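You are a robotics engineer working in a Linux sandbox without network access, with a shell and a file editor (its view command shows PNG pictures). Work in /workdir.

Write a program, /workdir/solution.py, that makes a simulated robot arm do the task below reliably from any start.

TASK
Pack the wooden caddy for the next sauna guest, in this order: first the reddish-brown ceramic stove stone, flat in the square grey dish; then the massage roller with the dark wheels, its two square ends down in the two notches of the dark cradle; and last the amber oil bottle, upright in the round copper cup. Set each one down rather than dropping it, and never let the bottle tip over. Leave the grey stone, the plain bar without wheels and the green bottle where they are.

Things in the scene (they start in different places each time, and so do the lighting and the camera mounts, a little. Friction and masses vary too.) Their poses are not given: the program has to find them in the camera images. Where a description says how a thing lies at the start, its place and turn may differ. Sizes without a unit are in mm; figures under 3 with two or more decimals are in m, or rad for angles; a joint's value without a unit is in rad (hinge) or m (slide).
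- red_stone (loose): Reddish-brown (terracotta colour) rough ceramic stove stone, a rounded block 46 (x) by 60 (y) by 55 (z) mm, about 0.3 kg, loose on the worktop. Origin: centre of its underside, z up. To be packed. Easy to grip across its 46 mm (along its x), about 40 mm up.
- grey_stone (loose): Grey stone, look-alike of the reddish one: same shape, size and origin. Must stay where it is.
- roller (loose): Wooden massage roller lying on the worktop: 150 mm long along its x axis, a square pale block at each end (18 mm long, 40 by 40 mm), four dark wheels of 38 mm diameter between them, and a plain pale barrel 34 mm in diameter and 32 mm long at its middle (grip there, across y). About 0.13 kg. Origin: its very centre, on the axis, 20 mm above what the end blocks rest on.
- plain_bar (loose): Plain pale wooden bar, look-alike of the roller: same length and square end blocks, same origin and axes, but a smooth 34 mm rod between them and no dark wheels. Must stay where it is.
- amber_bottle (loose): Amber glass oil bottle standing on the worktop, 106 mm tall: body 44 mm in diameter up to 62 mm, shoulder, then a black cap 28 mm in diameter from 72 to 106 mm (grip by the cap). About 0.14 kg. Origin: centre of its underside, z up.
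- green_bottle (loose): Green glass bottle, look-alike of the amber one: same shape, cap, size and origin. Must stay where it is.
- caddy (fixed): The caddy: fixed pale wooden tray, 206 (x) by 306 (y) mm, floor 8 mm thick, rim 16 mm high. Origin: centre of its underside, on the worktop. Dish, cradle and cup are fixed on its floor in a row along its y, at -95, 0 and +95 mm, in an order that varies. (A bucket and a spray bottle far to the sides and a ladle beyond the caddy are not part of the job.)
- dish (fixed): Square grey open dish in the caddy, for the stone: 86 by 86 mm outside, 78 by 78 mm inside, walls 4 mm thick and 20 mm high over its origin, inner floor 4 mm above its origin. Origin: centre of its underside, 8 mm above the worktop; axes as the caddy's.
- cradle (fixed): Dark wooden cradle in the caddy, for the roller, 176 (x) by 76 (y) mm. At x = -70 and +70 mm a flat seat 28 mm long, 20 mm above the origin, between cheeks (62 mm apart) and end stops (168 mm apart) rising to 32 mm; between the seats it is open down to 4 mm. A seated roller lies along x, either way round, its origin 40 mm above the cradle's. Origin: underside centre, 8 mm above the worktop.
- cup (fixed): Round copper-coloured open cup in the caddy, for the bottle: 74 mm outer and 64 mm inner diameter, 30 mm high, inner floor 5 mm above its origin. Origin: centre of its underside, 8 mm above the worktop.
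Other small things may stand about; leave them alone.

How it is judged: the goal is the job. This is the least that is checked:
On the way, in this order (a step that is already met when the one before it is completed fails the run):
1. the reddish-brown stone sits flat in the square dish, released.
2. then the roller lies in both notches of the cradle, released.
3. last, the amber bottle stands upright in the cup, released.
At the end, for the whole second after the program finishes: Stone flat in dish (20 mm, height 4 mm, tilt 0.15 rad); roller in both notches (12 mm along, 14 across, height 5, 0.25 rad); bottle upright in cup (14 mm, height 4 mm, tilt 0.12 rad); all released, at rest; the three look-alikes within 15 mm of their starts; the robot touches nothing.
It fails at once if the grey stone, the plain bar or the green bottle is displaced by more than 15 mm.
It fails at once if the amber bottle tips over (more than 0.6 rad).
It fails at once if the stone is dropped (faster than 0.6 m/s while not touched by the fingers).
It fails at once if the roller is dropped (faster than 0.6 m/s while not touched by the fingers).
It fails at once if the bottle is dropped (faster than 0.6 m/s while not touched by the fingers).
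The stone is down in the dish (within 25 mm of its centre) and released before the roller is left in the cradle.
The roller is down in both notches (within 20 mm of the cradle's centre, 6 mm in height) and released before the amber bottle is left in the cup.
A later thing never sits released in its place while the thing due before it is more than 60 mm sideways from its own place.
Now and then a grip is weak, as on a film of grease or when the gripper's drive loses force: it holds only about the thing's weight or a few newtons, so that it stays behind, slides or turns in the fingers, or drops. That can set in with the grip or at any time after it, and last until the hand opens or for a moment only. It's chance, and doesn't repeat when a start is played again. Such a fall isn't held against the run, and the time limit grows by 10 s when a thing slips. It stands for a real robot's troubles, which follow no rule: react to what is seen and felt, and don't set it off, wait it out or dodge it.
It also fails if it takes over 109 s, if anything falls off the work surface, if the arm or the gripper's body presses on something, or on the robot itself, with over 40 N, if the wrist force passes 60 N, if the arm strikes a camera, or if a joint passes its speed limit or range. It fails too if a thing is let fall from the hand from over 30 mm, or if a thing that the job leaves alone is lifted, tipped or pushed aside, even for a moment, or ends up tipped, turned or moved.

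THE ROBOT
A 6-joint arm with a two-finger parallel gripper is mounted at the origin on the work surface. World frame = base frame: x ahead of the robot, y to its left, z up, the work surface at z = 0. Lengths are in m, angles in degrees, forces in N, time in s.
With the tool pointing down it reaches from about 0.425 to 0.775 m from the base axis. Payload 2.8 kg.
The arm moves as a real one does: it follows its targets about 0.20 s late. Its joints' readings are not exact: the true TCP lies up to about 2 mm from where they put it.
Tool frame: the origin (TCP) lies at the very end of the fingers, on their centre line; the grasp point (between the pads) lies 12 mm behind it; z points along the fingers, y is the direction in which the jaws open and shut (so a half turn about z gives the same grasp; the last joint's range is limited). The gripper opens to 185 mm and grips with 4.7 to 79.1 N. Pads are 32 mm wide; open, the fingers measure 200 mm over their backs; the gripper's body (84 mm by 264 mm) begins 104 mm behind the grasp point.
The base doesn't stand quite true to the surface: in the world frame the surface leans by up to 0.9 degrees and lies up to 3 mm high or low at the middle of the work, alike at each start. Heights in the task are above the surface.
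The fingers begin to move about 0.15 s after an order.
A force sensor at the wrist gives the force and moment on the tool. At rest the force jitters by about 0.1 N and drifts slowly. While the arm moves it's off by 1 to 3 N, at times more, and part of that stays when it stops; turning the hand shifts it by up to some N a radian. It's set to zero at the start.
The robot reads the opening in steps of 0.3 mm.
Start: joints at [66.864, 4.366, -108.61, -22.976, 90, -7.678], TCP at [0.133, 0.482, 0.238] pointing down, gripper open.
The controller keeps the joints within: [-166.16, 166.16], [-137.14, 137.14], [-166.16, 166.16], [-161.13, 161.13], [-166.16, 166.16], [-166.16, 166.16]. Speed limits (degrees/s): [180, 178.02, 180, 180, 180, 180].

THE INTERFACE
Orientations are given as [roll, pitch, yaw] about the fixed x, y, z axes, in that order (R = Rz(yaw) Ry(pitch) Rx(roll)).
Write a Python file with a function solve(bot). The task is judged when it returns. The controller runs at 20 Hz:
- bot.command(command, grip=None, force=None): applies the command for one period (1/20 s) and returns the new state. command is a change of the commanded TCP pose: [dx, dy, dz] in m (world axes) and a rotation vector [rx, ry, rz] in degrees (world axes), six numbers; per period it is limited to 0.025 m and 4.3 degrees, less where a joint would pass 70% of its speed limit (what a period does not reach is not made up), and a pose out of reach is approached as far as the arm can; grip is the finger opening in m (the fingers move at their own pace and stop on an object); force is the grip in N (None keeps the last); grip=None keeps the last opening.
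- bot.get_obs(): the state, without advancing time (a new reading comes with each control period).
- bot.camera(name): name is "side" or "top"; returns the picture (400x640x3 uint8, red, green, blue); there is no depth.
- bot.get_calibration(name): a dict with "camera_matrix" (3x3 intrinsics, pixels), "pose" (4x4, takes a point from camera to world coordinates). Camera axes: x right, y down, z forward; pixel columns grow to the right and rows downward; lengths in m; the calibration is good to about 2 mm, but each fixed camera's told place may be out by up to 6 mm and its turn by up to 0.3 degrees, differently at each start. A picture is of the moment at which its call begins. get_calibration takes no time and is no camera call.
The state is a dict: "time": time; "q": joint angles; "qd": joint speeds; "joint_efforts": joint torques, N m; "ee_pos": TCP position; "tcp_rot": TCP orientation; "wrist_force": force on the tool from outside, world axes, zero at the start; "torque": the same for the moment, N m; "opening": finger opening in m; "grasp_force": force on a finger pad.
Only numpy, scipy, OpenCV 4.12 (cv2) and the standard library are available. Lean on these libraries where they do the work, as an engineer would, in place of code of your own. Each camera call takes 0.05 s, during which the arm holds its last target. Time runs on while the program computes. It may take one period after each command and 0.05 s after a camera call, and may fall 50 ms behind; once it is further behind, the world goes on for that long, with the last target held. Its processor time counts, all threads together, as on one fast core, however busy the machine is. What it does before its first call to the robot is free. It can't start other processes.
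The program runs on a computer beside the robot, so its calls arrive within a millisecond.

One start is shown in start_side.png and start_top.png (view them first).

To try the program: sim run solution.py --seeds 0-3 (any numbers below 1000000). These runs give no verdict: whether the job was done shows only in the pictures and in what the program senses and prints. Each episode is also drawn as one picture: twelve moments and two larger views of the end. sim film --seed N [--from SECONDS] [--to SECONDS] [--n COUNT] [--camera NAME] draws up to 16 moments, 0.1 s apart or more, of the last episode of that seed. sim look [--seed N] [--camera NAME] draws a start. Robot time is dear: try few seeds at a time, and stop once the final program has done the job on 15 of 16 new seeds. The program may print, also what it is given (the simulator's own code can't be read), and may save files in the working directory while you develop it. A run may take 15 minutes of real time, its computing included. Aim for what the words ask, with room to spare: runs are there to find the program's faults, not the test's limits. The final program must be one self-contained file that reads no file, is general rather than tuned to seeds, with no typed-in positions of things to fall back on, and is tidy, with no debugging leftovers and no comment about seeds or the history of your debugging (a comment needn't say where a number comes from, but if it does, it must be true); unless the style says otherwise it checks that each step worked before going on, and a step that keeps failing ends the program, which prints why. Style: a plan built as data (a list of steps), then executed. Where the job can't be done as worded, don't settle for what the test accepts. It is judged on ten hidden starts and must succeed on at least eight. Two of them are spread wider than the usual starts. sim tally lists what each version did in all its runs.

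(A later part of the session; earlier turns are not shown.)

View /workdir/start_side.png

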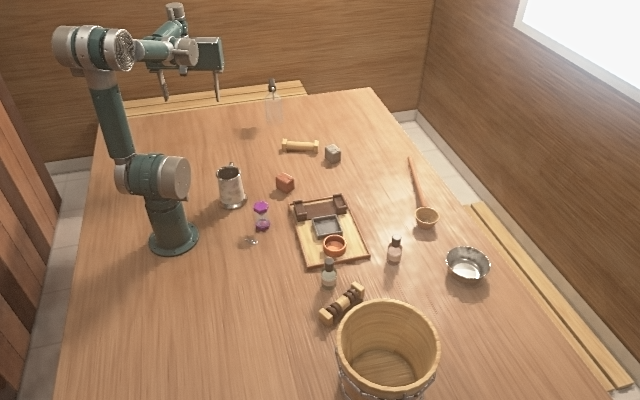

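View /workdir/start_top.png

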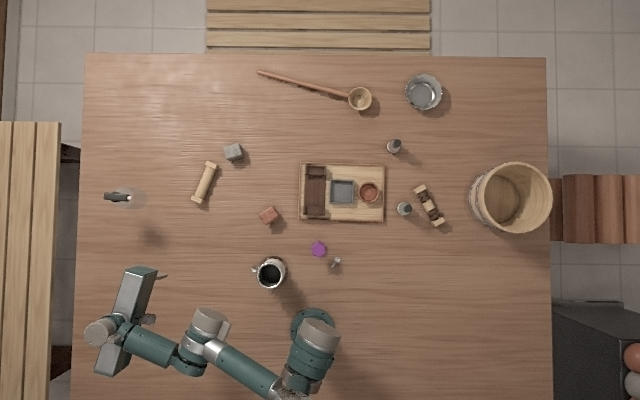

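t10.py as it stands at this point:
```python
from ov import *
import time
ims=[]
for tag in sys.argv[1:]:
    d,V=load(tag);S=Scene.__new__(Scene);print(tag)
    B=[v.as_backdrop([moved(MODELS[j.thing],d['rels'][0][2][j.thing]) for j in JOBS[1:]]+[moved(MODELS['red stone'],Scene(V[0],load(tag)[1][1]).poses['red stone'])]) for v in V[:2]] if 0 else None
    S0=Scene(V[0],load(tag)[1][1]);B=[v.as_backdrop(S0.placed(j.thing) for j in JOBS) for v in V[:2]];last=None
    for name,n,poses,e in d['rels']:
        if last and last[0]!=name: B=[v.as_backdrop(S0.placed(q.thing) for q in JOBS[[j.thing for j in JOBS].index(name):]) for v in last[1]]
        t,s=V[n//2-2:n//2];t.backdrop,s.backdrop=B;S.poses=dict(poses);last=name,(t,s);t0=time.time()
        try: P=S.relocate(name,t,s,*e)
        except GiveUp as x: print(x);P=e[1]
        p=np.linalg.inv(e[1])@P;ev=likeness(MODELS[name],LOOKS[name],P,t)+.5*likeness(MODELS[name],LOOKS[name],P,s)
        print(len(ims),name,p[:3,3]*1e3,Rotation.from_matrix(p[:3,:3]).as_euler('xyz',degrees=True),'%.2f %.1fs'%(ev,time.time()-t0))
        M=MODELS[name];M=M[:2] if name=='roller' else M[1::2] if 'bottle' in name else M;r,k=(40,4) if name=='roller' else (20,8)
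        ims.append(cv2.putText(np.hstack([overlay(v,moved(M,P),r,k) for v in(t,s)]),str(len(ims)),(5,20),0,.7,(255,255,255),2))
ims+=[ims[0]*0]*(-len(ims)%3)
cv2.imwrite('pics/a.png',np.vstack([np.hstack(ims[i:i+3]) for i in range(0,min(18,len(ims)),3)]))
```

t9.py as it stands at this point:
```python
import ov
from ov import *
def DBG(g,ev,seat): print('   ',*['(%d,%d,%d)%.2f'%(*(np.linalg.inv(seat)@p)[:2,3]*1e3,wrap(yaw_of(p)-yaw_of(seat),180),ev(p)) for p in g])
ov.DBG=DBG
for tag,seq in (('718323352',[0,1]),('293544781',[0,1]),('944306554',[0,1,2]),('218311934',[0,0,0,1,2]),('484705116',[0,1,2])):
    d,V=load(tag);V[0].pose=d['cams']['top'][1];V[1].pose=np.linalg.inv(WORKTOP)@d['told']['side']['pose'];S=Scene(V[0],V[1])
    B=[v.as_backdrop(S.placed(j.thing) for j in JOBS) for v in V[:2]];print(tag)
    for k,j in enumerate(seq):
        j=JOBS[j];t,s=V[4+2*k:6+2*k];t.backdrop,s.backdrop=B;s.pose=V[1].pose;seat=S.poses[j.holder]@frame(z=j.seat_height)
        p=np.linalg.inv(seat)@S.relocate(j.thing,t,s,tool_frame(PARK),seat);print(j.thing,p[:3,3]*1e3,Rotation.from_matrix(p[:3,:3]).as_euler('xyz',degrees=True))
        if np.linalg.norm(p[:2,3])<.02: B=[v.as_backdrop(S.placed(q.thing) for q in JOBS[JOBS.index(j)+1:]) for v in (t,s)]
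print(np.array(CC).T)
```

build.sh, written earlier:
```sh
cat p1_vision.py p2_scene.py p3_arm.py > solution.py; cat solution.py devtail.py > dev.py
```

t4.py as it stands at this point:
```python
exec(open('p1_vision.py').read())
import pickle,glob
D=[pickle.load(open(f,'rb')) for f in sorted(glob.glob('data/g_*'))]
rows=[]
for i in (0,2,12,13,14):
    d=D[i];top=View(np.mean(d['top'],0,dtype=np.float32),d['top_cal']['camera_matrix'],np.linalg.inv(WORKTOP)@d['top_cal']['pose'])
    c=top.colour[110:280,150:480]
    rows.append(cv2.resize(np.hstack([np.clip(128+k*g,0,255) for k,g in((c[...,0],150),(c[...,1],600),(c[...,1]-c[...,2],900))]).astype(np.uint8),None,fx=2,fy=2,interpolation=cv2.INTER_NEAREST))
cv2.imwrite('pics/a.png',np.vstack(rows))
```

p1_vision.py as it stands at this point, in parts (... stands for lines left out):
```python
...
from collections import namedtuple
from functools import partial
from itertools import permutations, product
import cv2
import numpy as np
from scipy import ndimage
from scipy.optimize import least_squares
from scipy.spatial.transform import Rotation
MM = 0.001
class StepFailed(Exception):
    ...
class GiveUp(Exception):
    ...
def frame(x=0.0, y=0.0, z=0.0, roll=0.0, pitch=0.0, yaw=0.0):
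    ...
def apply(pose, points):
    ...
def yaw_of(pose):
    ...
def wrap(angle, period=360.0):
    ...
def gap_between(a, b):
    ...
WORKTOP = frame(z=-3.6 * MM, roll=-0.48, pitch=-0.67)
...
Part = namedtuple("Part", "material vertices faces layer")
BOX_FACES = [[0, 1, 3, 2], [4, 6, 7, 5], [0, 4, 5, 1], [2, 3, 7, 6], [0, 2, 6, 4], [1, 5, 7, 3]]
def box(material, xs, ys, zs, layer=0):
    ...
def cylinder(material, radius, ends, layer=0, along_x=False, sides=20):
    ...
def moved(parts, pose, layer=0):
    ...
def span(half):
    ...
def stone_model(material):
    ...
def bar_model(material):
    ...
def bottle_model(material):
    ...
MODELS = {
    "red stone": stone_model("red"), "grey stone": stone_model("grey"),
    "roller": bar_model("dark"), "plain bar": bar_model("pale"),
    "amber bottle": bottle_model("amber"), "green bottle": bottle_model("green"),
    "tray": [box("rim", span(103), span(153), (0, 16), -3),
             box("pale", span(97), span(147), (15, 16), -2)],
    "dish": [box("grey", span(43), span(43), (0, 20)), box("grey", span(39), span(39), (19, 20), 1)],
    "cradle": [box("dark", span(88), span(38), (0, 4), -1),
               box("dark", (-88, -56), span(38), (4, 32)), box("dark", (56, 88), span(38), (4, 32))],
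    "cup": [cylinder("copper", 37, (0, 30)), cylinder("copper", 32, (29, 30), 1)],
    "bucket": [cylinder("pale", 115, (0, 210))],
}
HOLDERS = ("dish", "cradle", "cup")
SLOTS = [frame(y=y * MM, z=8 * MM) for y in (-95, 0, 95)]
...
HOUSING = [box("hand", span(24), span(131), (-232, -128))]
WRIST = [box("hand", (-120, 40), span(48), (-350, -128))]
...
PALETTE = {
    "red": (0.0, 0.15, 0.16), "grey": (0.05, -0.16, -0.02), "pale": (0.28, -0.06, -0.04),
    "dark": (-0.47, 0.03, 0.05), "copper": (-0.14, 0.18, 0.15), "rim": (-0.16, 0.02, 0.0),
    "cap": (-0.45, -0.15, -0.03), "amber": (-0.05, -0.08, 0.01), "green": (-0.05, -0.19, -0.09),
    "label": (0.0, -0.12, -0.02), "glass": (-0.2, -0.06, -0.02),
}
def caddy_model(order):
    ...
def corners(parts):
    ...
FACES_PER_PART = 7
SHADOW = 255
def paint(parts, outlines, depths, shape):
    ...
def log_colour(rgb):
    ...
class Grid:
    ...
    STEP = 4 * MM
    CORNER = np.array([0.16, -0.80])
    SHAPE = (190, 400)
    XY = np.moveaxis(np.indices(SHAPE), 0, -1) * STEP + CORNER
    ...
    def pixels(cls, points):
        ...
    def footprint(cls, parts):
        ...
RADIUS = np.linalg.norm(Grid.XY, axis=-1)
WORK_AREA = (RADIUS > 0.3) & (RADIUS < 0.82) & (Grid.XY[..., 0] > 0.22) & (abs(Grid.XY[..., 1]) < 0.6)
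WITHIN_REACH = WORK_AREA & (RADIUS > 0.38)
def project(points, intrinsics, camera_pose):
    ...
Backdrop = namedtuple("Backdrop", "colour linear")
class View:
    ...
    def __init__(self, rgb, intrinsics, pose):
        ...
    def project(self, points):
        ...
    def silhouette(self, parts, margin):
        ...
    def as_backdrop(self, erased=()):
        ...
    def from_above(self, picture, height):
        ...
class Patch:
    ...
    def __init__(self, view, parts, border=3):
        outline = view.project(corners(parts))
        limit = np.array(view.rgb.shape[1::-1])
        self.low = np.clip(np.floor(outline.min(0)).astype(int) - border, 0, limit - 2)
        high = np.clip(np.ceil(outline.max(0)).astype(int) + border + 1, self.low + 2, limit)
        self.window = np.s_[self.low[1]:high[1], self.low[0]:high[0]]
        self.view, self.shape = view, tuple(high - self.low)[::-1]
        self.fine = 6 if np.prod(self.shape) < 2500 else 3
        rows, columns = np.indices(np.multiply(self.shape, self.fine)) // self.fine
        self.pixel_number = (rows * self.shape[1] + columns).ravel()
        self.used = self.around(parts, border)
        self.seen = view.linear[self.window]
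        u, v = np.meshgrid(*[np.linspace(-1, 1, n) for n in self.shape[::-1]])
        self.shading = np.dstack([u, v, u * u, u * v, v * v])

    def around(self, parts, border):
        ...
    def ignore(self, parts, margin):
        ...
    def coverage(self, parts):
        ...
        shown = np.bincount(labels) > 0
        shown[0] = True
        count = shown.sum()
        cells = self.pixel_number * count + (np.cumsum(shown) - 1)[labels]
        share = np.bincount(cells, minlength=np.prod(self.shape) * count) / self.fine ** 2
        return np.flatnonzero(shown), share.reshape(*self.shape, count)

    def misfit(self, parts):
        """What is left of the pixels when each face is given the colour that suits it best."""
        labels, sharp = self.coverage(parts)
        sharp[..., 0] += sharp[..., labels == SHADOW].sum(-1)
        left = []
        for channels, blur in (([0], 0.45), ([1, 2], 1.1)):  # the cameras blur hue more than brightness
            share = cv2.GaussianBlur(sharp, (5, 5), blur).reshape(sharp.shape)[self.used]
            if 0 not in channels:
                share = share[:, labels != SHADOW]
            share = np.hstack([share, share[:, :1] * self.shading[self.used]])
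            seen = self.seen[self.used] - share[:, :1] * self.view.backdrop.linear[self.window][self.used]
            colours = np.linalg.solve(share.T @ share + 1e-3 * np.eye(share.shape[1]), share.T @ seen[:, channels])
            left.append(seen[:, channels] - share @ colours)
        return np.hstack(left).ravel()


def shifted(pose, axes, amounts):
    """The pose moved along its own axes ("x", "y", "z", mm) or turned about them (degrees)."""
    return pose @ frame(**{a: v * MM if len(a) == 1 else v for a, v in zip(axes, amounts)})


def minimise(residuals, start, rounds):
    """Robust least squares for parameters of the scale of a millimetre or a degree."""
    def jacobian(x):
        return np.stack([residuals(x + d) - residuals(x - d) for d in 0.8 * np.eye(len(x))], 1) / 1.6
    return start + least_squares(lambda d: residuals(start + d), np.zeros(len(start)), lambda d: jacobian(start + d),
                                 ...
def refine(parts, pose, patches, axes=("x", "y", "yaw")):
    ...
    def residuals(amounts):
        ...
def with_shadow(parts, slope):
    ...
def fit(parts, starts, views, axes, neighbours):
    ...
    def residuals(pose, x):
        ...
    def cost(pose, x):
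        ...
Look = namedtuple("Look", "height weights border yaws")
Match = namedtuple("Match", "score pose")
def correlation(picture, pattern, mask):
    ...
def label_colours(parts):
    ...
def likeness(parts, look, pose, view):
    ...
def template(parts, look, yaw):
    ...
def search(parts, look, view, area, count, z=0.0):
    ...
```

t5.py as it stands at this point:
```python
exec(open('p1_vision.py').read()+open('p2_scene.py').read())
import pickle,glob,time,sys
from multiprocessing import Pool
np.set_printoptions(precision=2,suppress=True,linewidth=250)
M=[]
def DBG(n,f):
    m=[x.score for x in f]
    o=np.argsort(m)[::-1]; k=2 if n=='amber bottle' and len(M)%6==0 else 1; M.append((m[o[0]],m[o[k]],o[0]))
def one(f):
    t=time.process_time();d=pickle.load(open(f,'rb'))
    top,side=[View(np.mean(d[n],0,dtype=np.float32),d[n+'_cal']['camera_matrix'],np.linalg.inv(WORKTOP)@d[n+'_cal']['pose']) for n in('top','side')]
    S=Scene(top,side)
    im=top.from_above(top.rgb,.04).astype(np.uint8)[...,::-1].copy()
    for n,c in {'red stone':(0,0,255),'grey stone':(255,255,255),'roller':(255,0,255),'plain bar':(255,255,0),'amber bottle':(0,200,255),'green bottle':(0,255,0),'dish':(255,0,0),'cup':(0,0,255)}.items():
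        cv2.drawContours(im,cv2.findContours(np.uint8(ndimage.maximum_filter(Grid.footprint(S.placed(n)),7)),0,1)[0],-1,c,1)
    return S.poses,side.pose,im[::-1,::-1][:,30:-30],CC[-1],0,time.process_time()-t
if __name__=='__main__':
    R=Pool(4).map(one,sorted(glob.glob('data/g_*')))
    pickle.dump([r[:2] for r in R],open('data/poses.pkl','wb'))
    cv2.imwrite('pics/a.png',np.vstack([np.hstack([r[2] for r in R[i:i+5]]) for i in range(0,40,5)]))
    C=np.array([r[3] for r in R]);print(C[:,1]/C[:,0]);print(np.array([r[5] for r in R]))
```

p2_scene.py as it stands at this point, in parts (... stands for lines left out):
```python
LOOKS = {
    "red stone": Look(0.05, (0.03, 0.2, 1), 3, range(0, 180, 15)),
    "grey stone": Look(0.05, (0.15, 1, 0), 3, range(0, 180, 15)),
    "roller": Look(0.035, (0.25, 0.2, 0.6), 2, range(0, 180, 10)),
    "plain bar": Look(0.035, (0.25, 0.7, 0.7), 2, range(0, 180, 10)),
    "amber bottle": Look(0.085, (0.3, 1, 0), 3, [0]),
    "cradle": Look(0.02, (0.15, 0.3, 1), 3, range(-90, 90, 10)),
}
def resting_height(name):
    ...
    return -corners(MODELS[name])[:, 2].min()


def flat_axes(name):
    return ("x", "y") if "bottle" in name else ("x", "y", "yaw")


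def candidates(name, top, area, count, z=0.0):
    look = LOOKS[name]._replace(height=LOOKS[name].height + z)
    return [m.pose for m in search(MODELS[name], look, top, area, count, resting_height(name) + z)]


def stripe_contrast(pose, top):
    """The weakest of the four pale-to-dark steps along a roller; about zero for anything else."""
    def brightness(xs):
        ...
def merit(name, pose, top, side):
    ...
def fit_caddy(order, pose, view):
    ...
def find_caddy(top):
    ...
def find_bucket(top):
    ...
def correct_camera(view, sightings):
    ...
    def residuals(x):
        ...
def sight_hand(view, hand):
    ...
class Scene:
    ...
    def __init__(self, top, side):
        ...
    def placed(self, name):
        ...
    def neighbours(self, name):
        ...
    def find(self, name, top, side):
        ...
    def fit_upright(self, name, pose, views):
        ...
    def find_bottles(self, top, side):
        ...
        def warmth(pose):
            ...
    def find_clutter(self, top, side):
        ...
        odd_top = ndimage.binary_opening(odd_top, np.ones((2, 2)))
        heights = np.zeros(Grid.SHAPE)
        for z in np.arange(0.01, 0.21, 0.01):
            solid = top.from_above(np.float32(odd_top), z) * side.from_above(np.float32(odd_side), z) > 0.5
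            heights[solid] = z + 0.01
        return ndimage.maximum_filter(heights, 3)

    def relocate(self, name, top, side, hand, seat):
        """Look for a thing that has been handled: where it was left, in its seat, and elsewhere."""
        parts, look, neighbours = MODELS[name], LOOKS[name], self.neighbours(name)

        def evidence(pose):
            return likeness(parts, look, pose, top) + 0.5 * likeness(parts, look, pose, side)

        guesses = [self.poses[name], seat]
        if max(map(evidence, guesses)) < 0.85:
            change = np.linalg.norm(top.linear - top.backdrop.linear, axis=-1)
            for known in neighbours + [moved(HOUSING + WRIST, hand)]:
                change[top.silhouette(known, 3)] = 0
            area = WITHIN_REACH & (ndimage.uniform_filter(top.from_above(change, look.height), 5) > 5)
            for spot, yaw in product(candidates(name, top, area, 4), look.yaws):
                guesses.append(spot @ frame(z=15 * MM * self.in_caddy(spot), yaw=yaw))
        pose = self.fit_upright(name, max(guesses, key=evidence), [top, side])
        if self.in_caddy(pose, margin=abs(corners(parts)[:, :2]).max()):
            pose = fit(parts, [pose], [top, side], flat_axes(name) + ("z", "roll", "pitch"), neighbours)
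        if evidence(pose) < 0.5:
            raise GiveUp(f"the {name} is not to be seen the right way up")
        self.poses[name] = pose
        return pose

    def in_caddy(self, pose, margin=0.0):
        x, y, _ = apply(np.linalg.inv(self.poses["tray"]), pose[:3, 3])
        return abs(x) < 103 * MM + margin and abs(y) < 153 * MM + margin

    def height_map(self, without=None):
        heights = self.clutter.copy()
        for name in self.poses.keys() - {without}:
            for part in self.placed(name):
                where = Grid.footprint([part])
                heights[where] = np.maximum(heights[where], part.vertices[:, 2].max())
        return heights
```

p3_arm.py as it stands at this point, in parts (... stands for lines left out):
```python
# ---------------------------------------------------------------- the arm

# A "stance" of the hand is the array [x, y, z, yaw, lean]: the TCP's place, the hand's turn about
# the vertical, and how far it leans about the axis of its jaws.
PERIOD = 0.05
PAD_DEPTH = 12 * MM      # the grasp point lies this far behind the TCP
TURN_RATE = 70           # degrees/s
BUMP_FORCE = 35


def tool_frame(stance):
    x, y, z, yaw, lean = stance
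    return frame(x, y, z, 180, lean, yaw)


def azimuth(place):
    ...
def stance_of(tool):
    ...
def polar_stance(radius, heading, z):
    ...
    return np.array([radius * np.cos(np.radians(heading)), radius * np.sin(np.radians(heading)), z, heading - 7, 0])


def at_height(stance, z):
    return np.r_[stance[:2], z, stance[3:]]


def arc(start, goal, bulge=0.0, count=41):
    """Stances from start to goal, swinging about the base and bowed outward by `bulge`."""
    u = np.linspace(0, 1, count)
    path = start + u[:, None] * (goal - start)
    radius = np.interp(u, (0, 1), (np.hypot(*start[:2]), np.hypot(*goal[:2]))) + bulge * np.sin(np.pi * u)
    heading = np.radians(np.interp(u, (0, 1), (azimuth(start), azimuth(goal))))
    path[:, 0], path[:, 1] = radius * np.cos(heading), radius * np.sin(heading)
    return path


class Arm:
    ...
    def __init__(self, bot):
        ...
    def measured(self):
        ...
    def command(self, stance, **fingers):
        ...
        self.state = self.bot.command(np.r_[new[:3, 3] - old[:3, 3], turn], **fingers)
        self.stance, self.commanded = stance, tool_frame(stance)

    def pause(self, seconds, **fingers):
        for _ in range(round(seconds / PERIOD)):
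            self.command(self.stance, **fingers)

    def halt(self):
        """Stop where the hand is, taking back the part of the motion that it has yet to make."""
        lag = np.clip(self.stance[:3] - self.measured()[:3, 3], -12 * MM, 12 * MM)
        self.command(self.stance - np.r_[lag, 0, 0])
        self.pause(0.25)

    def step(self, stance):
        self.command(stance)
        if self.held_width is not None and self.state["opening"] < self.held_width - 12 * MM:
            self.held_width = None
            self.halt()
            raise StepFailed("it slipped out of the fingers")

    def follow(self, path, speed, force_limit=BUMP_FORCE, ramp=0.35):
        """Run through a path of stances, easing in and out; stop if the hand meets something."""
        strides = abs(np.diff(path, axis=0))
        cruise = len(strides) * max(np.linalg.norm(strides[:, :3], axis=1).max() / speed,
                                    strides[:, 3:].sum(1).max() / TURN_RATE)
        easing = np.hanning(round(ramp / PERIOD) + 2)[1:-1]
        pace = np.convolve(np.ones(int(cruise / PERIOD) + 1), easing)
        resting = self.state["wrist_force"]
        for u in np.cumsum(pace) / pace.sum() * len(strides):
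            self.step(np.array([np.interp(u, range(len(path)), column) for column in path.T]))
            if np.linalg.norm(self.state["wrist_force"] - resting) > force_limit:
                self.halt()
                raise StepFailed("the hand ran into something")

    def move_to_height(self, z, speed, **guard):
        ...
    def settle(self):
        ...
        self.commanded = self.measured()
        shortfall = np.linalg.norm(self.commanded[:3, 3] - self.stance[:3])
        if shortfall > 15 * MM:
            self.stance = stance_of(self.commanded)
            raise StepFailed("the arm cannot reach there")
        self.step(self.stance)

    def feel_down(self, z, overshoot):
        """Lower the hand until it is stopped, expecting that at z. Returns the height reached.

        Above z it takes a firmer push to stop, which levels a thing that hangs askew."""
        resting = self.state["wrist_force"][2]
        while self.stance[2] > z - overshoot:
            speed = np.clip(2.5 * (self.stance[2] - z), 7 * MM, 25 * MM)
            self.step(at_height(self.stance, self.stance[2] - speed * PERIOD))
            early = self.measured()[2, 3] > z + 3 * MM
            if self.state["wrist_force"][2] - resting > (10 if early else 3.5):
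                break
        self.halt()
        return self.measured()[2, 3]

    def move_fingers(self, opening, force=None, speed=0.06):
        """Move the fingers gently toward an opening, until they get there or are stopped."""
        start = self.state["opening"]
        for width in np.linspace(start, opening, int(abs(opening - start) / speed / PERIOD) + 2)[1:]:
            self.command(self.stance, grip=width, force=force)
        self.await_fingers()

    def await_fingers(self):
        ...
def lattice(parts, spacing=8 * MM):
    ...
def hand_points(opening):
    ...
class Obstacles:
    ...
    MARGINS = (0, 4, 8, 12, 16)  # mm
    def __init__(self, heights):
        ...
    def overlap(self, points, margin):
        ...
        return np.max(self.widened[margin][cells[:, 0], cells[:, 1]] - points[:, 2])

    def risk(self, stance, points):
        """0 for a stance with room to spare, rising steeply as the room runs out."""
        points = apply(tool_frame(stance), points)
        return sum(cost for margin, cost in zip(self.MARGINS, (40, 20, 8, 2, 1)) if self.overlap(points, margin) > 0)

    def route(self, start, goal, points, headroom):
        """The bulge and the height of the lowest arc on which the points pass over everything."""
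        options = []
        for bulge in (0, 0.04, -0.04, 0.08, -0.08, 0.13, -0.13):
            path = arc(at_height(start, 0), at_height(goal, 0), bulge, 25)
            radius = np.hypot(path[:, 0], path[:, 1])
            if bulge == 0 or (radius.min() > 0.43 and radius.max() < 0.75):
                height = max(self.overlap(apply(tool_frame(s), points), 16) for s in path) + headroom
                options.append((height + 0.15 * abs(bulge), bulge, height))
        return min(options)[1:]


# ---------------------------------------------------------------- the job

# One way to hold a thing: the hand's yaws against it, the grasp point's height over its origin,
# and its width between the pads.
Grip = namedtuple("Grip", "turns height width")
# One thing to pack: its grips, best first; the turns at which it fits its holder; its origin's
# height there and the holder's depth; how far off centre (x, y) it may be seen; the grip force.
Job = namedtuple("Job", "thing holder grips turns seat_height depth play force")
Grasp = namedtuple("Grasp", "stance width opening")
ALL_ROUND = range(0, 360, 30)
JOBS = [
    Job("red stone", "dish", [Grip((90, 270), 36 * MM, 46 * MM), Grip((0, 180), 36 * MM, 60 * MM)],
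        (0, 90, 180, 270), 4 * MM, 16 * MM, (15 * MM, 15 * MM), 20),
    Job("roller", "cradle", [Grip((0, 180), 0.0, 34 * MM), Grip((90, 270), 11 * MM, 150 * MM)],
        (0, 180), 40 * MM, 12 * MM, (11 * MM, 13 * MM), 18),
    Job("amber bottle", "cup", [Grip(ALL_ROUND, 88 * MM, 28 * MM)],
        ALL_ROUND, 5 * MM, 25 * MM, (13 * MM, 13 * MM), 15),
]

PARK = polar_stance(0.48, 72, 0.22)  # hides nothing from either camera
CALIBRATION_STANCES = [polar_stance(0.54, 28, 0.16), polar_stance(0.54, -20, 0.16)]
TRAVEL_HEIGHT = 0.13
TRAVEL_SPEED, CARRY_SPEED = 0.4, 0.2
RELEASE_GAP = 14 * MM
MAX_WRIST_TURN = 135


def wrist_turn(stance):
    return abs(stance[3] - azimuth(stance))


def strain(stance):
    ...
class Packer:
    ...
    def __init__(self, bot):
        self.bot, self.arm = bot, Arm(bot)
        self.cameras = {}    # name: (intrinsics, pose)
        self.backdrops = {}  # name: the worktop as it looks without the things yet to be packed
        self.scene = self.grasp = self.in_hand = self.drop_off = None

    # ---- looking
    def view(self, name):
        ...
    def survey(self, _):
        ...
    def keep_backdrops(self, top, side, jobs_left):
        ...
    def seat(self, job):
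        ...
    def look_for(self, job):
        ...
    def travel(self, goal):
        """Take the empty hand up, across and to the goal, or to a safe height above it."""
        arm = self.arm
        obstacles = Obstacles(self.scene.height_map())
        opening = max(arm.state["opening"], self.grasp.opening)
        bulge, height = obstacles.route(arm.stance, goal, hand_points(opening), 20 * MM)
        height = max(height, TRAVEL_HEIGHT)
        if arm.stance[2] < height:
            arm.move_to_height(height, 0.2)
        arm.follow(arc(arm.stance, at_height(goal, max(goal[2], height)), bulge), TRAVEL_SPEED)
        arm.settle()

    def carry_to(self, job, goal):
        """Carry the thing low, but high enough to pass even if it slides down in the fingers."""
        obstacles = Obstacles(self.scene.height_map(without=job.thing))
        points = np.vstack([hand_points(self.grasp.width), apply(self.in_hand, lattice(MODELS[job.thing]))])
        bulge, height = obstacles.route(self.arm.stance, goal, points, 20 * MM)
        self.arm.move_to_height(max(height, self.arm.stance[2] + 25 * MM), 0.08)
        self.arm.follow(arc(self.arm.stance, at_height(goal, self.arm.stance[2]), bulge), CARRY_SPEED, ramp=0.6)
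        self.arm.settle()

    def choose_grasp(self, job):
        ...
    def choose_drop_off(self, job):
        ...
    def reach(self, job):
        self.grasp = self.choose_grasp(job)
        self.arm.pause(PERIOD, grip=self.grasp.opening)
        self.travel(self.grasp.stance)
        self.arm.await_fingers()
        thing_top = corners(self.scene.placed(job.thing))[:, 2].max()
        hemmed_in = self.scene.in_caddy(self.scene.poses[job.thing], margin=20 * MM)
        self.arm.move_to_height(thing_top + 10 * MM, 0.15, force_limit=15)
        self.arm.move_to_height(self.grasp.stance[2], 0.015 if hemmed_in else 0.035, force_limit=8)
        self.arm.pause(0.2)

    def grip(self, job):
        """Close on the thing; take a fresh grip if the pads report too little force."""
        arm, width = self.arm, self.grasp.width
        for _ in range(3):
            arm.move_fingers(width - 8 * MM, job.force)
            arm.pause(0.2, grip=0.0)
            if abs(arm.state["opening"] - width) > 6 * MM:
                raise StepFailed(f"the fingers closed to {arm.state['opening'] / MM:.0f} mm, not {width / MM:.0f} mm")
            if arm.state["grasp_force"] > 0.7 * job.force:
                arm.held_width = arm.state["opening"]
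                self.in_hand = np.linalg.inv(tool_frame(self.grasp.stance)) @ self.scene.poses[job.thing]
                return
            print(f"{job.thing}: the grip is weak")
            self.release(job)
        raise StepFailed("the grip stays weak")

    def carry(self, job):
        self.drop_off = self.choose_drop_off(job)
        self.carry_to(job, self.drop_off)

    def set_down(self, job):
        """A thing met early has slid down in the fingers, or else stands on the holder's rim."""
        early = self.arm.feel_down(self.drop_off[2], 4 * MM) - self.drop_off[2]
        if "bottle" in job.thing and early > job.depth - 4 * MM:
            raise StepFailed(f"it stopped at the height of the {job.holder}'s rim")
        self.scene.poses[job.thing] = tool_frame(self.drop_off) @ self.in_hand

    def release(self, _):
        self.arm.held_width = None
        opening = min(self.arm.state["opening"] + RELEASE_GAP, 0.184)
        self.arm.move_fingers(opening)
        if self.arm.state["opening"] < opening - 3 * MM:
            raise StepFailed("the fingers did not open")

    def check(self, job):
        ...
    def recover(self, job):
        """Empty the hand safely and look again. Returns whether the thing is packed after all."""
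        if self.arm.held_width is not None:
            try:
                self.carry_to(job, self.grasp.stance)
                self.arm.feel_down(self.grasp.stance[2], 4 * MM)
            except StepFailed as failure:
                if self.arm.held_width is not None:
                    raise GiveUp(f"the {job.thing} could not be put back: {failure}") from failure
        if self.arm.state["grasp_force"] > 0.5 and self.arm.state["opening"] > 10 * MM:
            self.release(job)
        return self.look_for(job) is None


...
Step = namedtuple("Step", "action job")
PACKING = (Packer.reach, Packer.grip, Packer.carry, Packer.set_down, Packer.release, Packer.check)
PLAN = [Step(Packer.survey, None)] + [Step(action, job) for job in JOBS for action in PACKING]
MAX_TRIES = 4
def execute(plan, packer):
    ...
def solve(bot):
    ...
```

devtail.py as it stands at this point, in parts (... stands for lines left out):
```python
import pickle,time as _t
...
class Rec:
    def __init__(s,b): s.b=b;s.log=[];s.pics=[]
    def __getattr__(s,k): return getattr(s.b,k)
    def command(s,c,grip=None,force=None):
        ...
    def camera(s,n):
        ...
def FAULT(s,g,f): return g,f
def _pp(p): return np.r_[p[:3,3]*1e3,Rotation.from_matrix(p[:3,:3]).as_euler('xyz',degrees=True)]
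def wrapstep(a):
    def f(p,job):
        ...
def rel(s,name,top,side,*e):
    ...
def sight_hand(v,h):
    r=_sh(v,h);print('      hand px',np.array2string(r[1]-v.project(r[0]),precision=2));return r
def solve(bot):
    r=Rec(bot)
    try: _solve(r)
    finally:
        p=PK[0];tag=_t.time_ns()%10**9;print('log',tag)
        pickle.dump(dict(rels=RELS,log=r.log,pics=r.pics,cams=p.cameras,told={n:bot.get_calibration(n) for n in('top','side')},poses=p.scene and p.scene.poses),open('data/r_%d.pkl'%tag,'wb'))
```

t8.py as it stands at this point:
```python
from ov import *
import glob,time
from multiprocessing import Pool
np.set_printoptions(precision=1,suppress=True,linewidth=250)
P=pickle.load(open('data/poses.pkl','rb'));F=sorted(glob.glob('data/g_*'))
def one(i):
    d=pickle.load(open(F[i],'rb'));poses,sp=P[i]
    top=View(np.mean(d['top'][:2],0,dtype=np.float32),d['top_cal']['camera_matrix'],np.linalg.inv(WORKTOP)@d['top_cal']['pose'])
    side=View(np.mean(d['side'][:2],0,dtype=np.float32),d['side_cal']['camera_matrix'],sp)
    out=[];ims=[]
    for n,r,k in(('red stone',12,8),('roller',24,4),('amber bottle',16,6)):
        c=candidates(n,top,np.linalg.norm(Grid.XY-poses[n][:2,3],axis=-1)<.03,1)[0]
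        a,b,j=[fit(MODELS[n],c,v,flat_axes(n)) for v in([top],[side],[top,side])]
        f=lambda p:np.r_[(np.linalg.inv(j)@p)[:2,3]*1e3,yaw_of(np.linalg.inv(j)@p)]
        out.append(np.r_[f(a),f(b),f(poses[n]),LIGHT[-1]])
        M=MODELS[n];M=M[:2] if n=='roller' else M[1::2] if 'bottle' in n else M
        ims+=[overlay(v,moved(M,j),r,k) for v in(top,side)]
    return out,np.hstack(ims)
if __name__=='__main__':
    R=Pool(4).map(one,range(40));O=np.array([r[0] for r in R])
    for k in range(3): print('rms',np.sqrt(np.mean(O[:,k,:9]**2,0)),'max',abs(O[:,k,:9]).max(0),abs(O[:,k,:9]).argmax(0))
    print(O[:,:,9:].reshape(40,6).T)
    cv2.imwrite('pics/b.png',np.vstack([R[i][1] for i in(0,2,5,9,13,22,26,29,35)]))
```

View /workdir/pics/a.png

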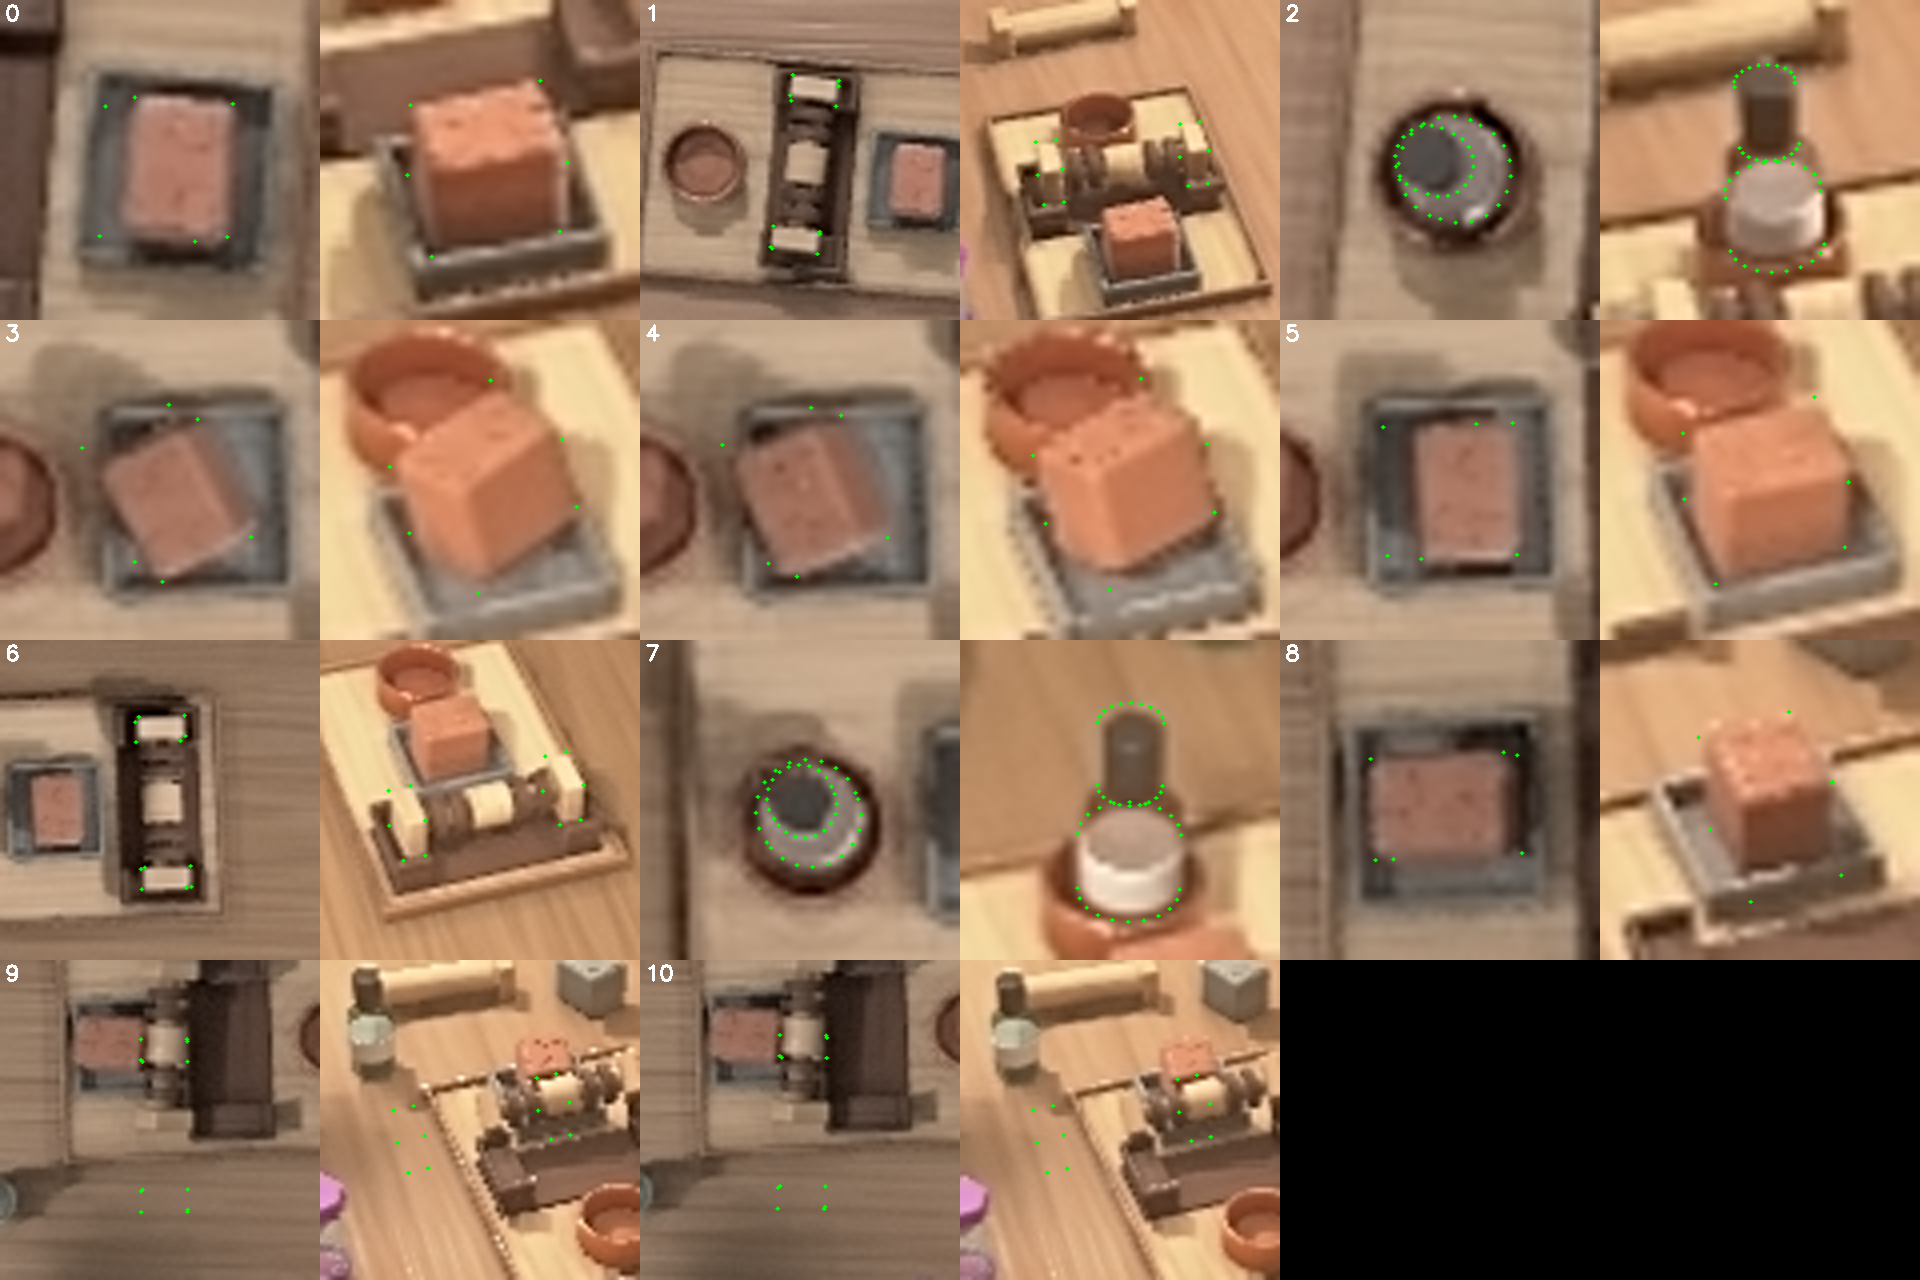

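```bash
cd /workdir; python3 - <<'E'
s=open('p1_vision.py').read()
a=s.index("    def misfit");b=s.index("def shifted")
s=s[:a]+'''    def misfit(self, parts):
        """What is left of the pixels when the model is given the colours that suit it best.

        Each material has a free colour, from which its faces may differ: much in brightness,
        little in hue. The background is the backdrop plus a smooth shading."""
        labels, sharp = self.coverage(parts)
        names = np.array([parts[(k - 1) // FACES_PER_PART].material if 0 < k < SHADOW else "" for k in labels])
        by_material = names[:, None] == np.unique(names)
        left = []
        for channels, blur, stiffness in (([0], 0.45, 0.3), ([1, 2], 1.1, 30)):  # hue is the more blurred
            faces = cv2.GaussianBlur(sharp, (5, 5), blur).reshape(sharp.shape)[self.used]
            materials = faces @ by_material
            background = materials[:, :1]
            terms = np.hstack([faces, materials, background * self.shading[self.used]])
            damping = np.where(np.arange(terms.shape[1]) < len(labels), stiffness, 1e-3)
            seen = (self.seen - background * self.behind)[:, channels]
            left.append(seen - terms @ np.linalg.solve(terms.T @ terms + np.diag(damping), terms.T @ seen))
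        return np.hstack(left).ravel()


'''+s[b:]
s=s.replace("(self.seen - background * self.behind)","(self.seen[self.used] - background * self.behind[self.used])").replace("self.seen = view.linear[self.window]","self.seen, self.behind = view.linear[self.window], view.backdrop.linear[self.window]")
open('p1_vision.py','w').write(s)

s=open('p2_scene.py').read()
a=s.index("    def relocate");b=s.index("    def in_caddy")
s=s[:a]+'''    def relocate(self, name, top, side, hand, seat):
        """Look for a thing that has been handled: where it was left, in its seat, and elsewhere."""
        parts = MODELS[name]

        def evidence(pose):
            return likeness(parts, LOOKS[name], pose, top) + 0.5 * likeness(parts, LOOKS[name], pose, side)

        guesses = [self.poses[name], seat]
        if max(map(evidence, guesses)) < 0.85:
            guesses += self.other_places(name, top, hand)
        pose = self.fit_upright(name, max(guesses, key=evidence), [top, side])
        if self.in_caddy(pose, margin=abs(corners(parts)[:, :2]).max()):
            pose = fit(parts, [pose], [top, side], flat_axes(name) + ("z", "roll", "pitch"), self.neighbours(name))
        if evidence(pose) < 0.5:
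            raise GiveUp(f"the {name} is not to be seen the right way up")
        self.poses[name] = pose
        return pose

    def other_places(self, name, top, hand):
        """Poses at which a lost thing may lie, from where the top picture has changed."""
        look = LOOKS[name]
        change = np.linalg.norm(top.linear - top.backdrop.linear, axis=-1)
        change[top.silhouette(moved(HOUSING + WRIST, hand), 3)] = 0
        for other in self.neighbours(name):
            change[top.silhouette(other, 0)] = 0
        area = WITHIN_REACH & (ndimage.maximum_filter(top.from_above(change, look.height), 5) > 8)
        spots = candidates(name, top, area, 4)
        if name == "roller":  # its stripes repeat, and cross those of the cradle
            spots = [spot @ frame(x=shift) for spot in spots for shift in (0, -66 * MM, 66 * MM)]
            spots += [spot @ frame(yaw=yaw) for spot in spots[::3] for yaw in range(15, 180, 15)]
            spots = sorted((spot for spot in spots if stripe_contrast(spot, top) > 0.1),
                           key=lambda spot: -likeness(MODELS[name], look, spot, top))[:4]
        return [frame(z=z) @ spot for spot in spots for z in ((12 * MM, 28 * MM) if self.in_caddy(spot) else (0,))]

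'''+s[b:]
s=s.replace('''def candidates(name, top, area, count, z=0.0):
    look = LOOKS[name]._replace(height=LOOKS[name].height + z)
    return [m.pose for m in search(MODELS[name], look, top, area, count, resting_height(name) + z)]''','''def candidates(name, top, area, count):
    return [m.pose for m in search(MODELS[name], LOOKS[name], top, area, count, resting_height(name))]''')
open('p2_scene.py','w').write(s)

s=open('p3_arm.py').read()
s=s.replace('''def arc(start, goal, bulge=0.0, count=41):
    """Stances from start to goal, swinging about the base and bowed outward by `bulge`."""
    u = np.linspace(0, 1, count)
    path = start + u[:, None] * (goal - start)
''','''def arc(start, goal, bulge=0.0, turn_after=0.0, count=41):
    """Stances from start to goal, swinging about the base and bowed outward by `bulge`.

    The hand begins to turn after the share `turn_after` of the way."""
    u = np.linspace(0, 1, count)
    path = start + u[:, None] * (goal - start)
    path[:, 3] = np.interp(u, (turn_after, 1), (start[3], goal[3]))
''')
a=s.index("    def route(");b=s.index("\n\n# ---------------------------------------------------------------- the job")
s=s[:a]+'''    def route(self, start, goal, points, headroom):
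        """The shape and the height of the lowest arc on which the points pass over everything.

        The margin is smaller at first, or a near neighbour would force the whole arc up."""
        margins = [4, 8, 8, 12, 12] + [16] * 20
        options = []
        for shape in product((0, 0.04, -0.04, 0.08, -0.08, 0.13, -0.13), (0, 0.3)):
            path = arc(at_height(start, 0), at_height(goal, 0), *shape, count=len(margins))
            radius = np.hypot(path[:, 0], path[:, 1])
            if shape[0] == 0 or (radius.min() > 0.43 and radius.max() < 0.75):
                height = max(self.overlap(apply(tool_frame(s), points), m) for s, m in zip(path, margins)) + headroom
                options.append((height + 0.15 * abs(shape[0]) + 0.03 * shape[1], shape, height))
        return min(options)[1:]
'''+s[b:]
s=s.replace("bulge, height = obstacles","shape, height = obstacles").replace("), bulge), ","), *shape), ")
s=s.replace('''                self.halt()
                raise StepFailed("the hand ran into something")''','''                self.back_off(path[int(u)] - path[int(u) - 1] if u >= 1 else path[1] - path[0])
                raise StepFailed("the hand ran into something")''')
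s=s.replace('''    def halt(self):
        """Stop where the hand is, taking back the part of the motion that it has yet to make."""
        lag = np.clip(self.stance[:3] - self.measured()[:3, 3], -12 * MM, 12 * MM)
        self.command(self.stance - np.r_[lag, 0, 0])
''','''    def halt(self, recoil=0.0):
        """Stop where the hand is, or `recoil` short of it, taking back the motion yet to be made."""
        lag = self.stance[:3] - self.measured()[:3, 3]
        length = max(np.linalg.norm(lag), 1e-9)
        self.command(self.stance - np.r_[lag / length * min(length + recoil, 22 * MM), 0, 0])
''').replace("self.back_off(path[int(u)] - path[int(u) - 1] if u >= 1 else path[1] - path[0])","self.halt(recoil=3 * MM)")
a=s.index("    def feel_down");b=s.index("    def move_fingers")
s=s[:a]+'''    def feel_down(self, z, resting):
        """Lower the hand until it is stopped, expecting that at z. Returns how much higher it is.

        `resting` is the vertical force with the hand free. Above z, only a firm push counts."""
        while self.stance[2] > z - 4 * MM:
            speed = np.clip(2.5 * (self.stance[2] - z), 7 * MM, 25 * MM)
            self.step(at_height(self.stance, self.stance[2] - speed * PERIOD))
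            early = self.measured()[2, 3] > z + EARLY
            if self.state["wrist_force"][2] - resting > (9 if early else 3.5):
                break
        self.halt()
        return self.measured()[2, 3] - z

'''+s[b:]
s=s.replace("BUMP_FORCE = 35\n","BUMP_FORCE = 25\nEARLY = 3 * MM           # a thing that lands more than this too soon is not held as it was taken\n")
a=s.index("    def set_down");b=s.index("        self.scene.poses[job.thing] = tool_frame(self.drop")
s=s[:a]+'''    def set_down(self, job):
        """A thing met early has slid or turned in the fingers, or else stands on the holder's rim."""
        resting = self.arm.state["wrist_force"][2]
        early = self.arm.feel_down(self.drop_off[2], resting)
        if "bottle" in job.thing and early > job.depth - 4 * MM:
            raise StepFailed(f"it stopped at the height of the {job.holder}'s rim")
        if early > EARLY:  # in a light grip it can swivel until it lies flat
            self.arm.pause(0.4, force=LIGHT_GRIP)
            self.arm.feel_down(self.drop_off[2], resting)
'''+s[b:]
s=s.replace("RELEASE_GAP = 14 * MM\n","RELEASE_GAP = 14 * MM\nLIGHT_GRIP = 5\n")
s=s.replace("self.arm.feel_down(self.grasp.stance[2], 4 * MM)",'self.arm.feel_down(self.grasp.stance[2], self.arm.state["wrist_force"][2])')
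s=s.replace('''        if self.arm.state["grasp_force"] > 0.5 and self.arm.state["opening"] > 10 * MM:
''','''        if self.jaws_shut and self.arm.state["opening"] > 10 * MM:
''').replace("            arm.move_fingers(width - 8","            self.jaws_shut = True\n            arm.move_fingers(width - 8").replace("        self.arm.held_width = None\n        opening","        self.arm.held_width, self.jaws_shut = None, False\n        opening").replace("self.drop_off = None\n","self.drop_off = None\n        self.jaws_shut = False\n").replace("        self.arm.pause(PERIOD, grip=self.grasp.opening)\n","        self.jaws_shut = False\n        self.arm.pause(PERIOD, grip=self.grasp.opening)\n")
s=s.replace('''after all."""
''','''after all."""
        if np.allclose(self.arm.stance, PARK):  # nothing has been touched since the last look
            return False
''')
open('p3_arm.py','w').write(s)
s=open('devtail.py').read()
s=s.replace("def solve(bot):\n    r=Rec(bot)\n","def solve(bot):\n    r=Rec(bot);told={n:bot.get_calibration(n) for n in('top','side')}\n").replace("told={n:bot.get_calibration(n) for n in('top','side')},","told=told,")
open('devtail.py','w').write(s)
E
sh build.sh;export OPENBLAS_NUM_THREADS=1 OPENCV_FOR_THREADS_NUM=1;  python3 t10.py 987127629 514167687 661954831; python3 t9.py | grep -v '^  '|grep -v CC; sed -i 's/,LIGHT\[-1\]//; s/fit(MODELS\[n\],c,v,flat_axes(n))/fit(MODELS[n],[c],v,flat_axes(n),[moved(MODELS[k],poses[k]) for k in poses if k not in (n,"tray")+HOLDERS])/; /O\[:,:,9:\]/d' t8.py; python3 t8.py
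```

View /workdir/pics/a.png

```text
987127629
0 red stone [2.1 1.9 0.7] [-2.1 -2.8 91.2] 1.11 0.7s
1 roller [6.1 4.5 2.1] [ -4.7  -0.8 178. ] 1.07 2.0s
2 amber bottle [ 3.6 -1.5  0.5] [-1.1 -1.1 -0. ] 1.07 0.6s
514167687
3 red stone [ 4.8 16.6  9.4] [-15.7  -5.4 114.4] 1.20 1.0s
4 red stone [ 4.7 20.   9.2] [-14.4  -9.8 111.1] 1.19 0.6s
5 red stone [0.  6.2 1.8] [ -6.3 -10.8  92.1] 1.16 0.8s
6 roller [-2.5 -1.8  3.8] [  1.5   0.3 179.6] 0.97 0.8s
7 amber bottle [ 2.3 -2.1  9.4] [ 0.7 -0.  -0. ] 1.09 0.5s
661954831
8 red stone [ 3.4  2.8 -0.8] [ 4.  -5.3  0. ] 1.10 0.9s
9 roller [-2.9 55.4  4.4] [-27.6   6.9 175.5] 1.07 2.0s
10 roller [-3.2 55.3  5. ] [-28.7   6.9 175.4] 1.08 2.4s
718323352
red stone [ 4.   1.4 -2.3] [ 0.9 -5.2  4.2]
roller [0.7 8.  1. ] [15.6 -0.6 -2.6]
293544781
red stone [ 1.3 -2.4  1.9] [-0.7 -2.1  1.8]
roller [-1.2  1.2  0.7] [-1.3  0.3  0.4]
944306554
red stone [ 3.1  6.4 -0.3] [-4.6 -5.7 89.4]
roller [ 2.5 -0.7 -0.1] [ 1.  -0.1  0.1]
amber bottle [1.  3.9 4.4] [ 3.1 -1.8  0. ]
218311934
red stone [-106.6  255.   -12. ] [ 0.  0. 54.]
red stone [-108.8  252.1  -12. ] [ 0.   0.  55.5]
red stone [ 2.3 -0.8  1.4] [ 0.8 -4.1  0.8]
roller [-3.5 -0.9  3.2] [ 6.8 -0.3 -0.1]
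amber bottle [ 1.2 -2.9  2.4] [ 1.3 -2.1 -0. ]
484705116
red stone [-2.2 -0.5  3.6] [-0.5  0.5 88.1]
roller [ 0.5  0.9 -0.6] [1.6 0.  0.1]
amber bottle [ 1.4 -3.2 -0.3] [-0.  -0.9  0. ]
rms [1.  1.2 1.7 2.4 2.9 3.1 0.6 0.8 0.8] max [ 2.3  3.6  5.8  5.4 10.  14.4  1.7  1.6  1.6] [16 20 22 26 35 13 34 21 13]
rms [1.1 1.3 0.7 2.7 2.9 0.9 0.3 0.6 0.3] max [ 4.4  3.7  3.   9.7 11.5  3.1  1.   2.5  1.3] [16 25 28 29  0 28 16  0  0]
rms [1.6 2.3 0.  0.8 2.8 0.  0.3 1.  0. ] max [6.7 5.  0.  2.1 8.1 0.  1.2 3.  0. ] [24 12  0 29 29  0 19 29  0]
Traceback (most recent call last):
  File "/workdir/t9.py", line 12, in <module>
    print(np.array(CC).T)
                   ^^
NameError: name 'CC' is not defined
```

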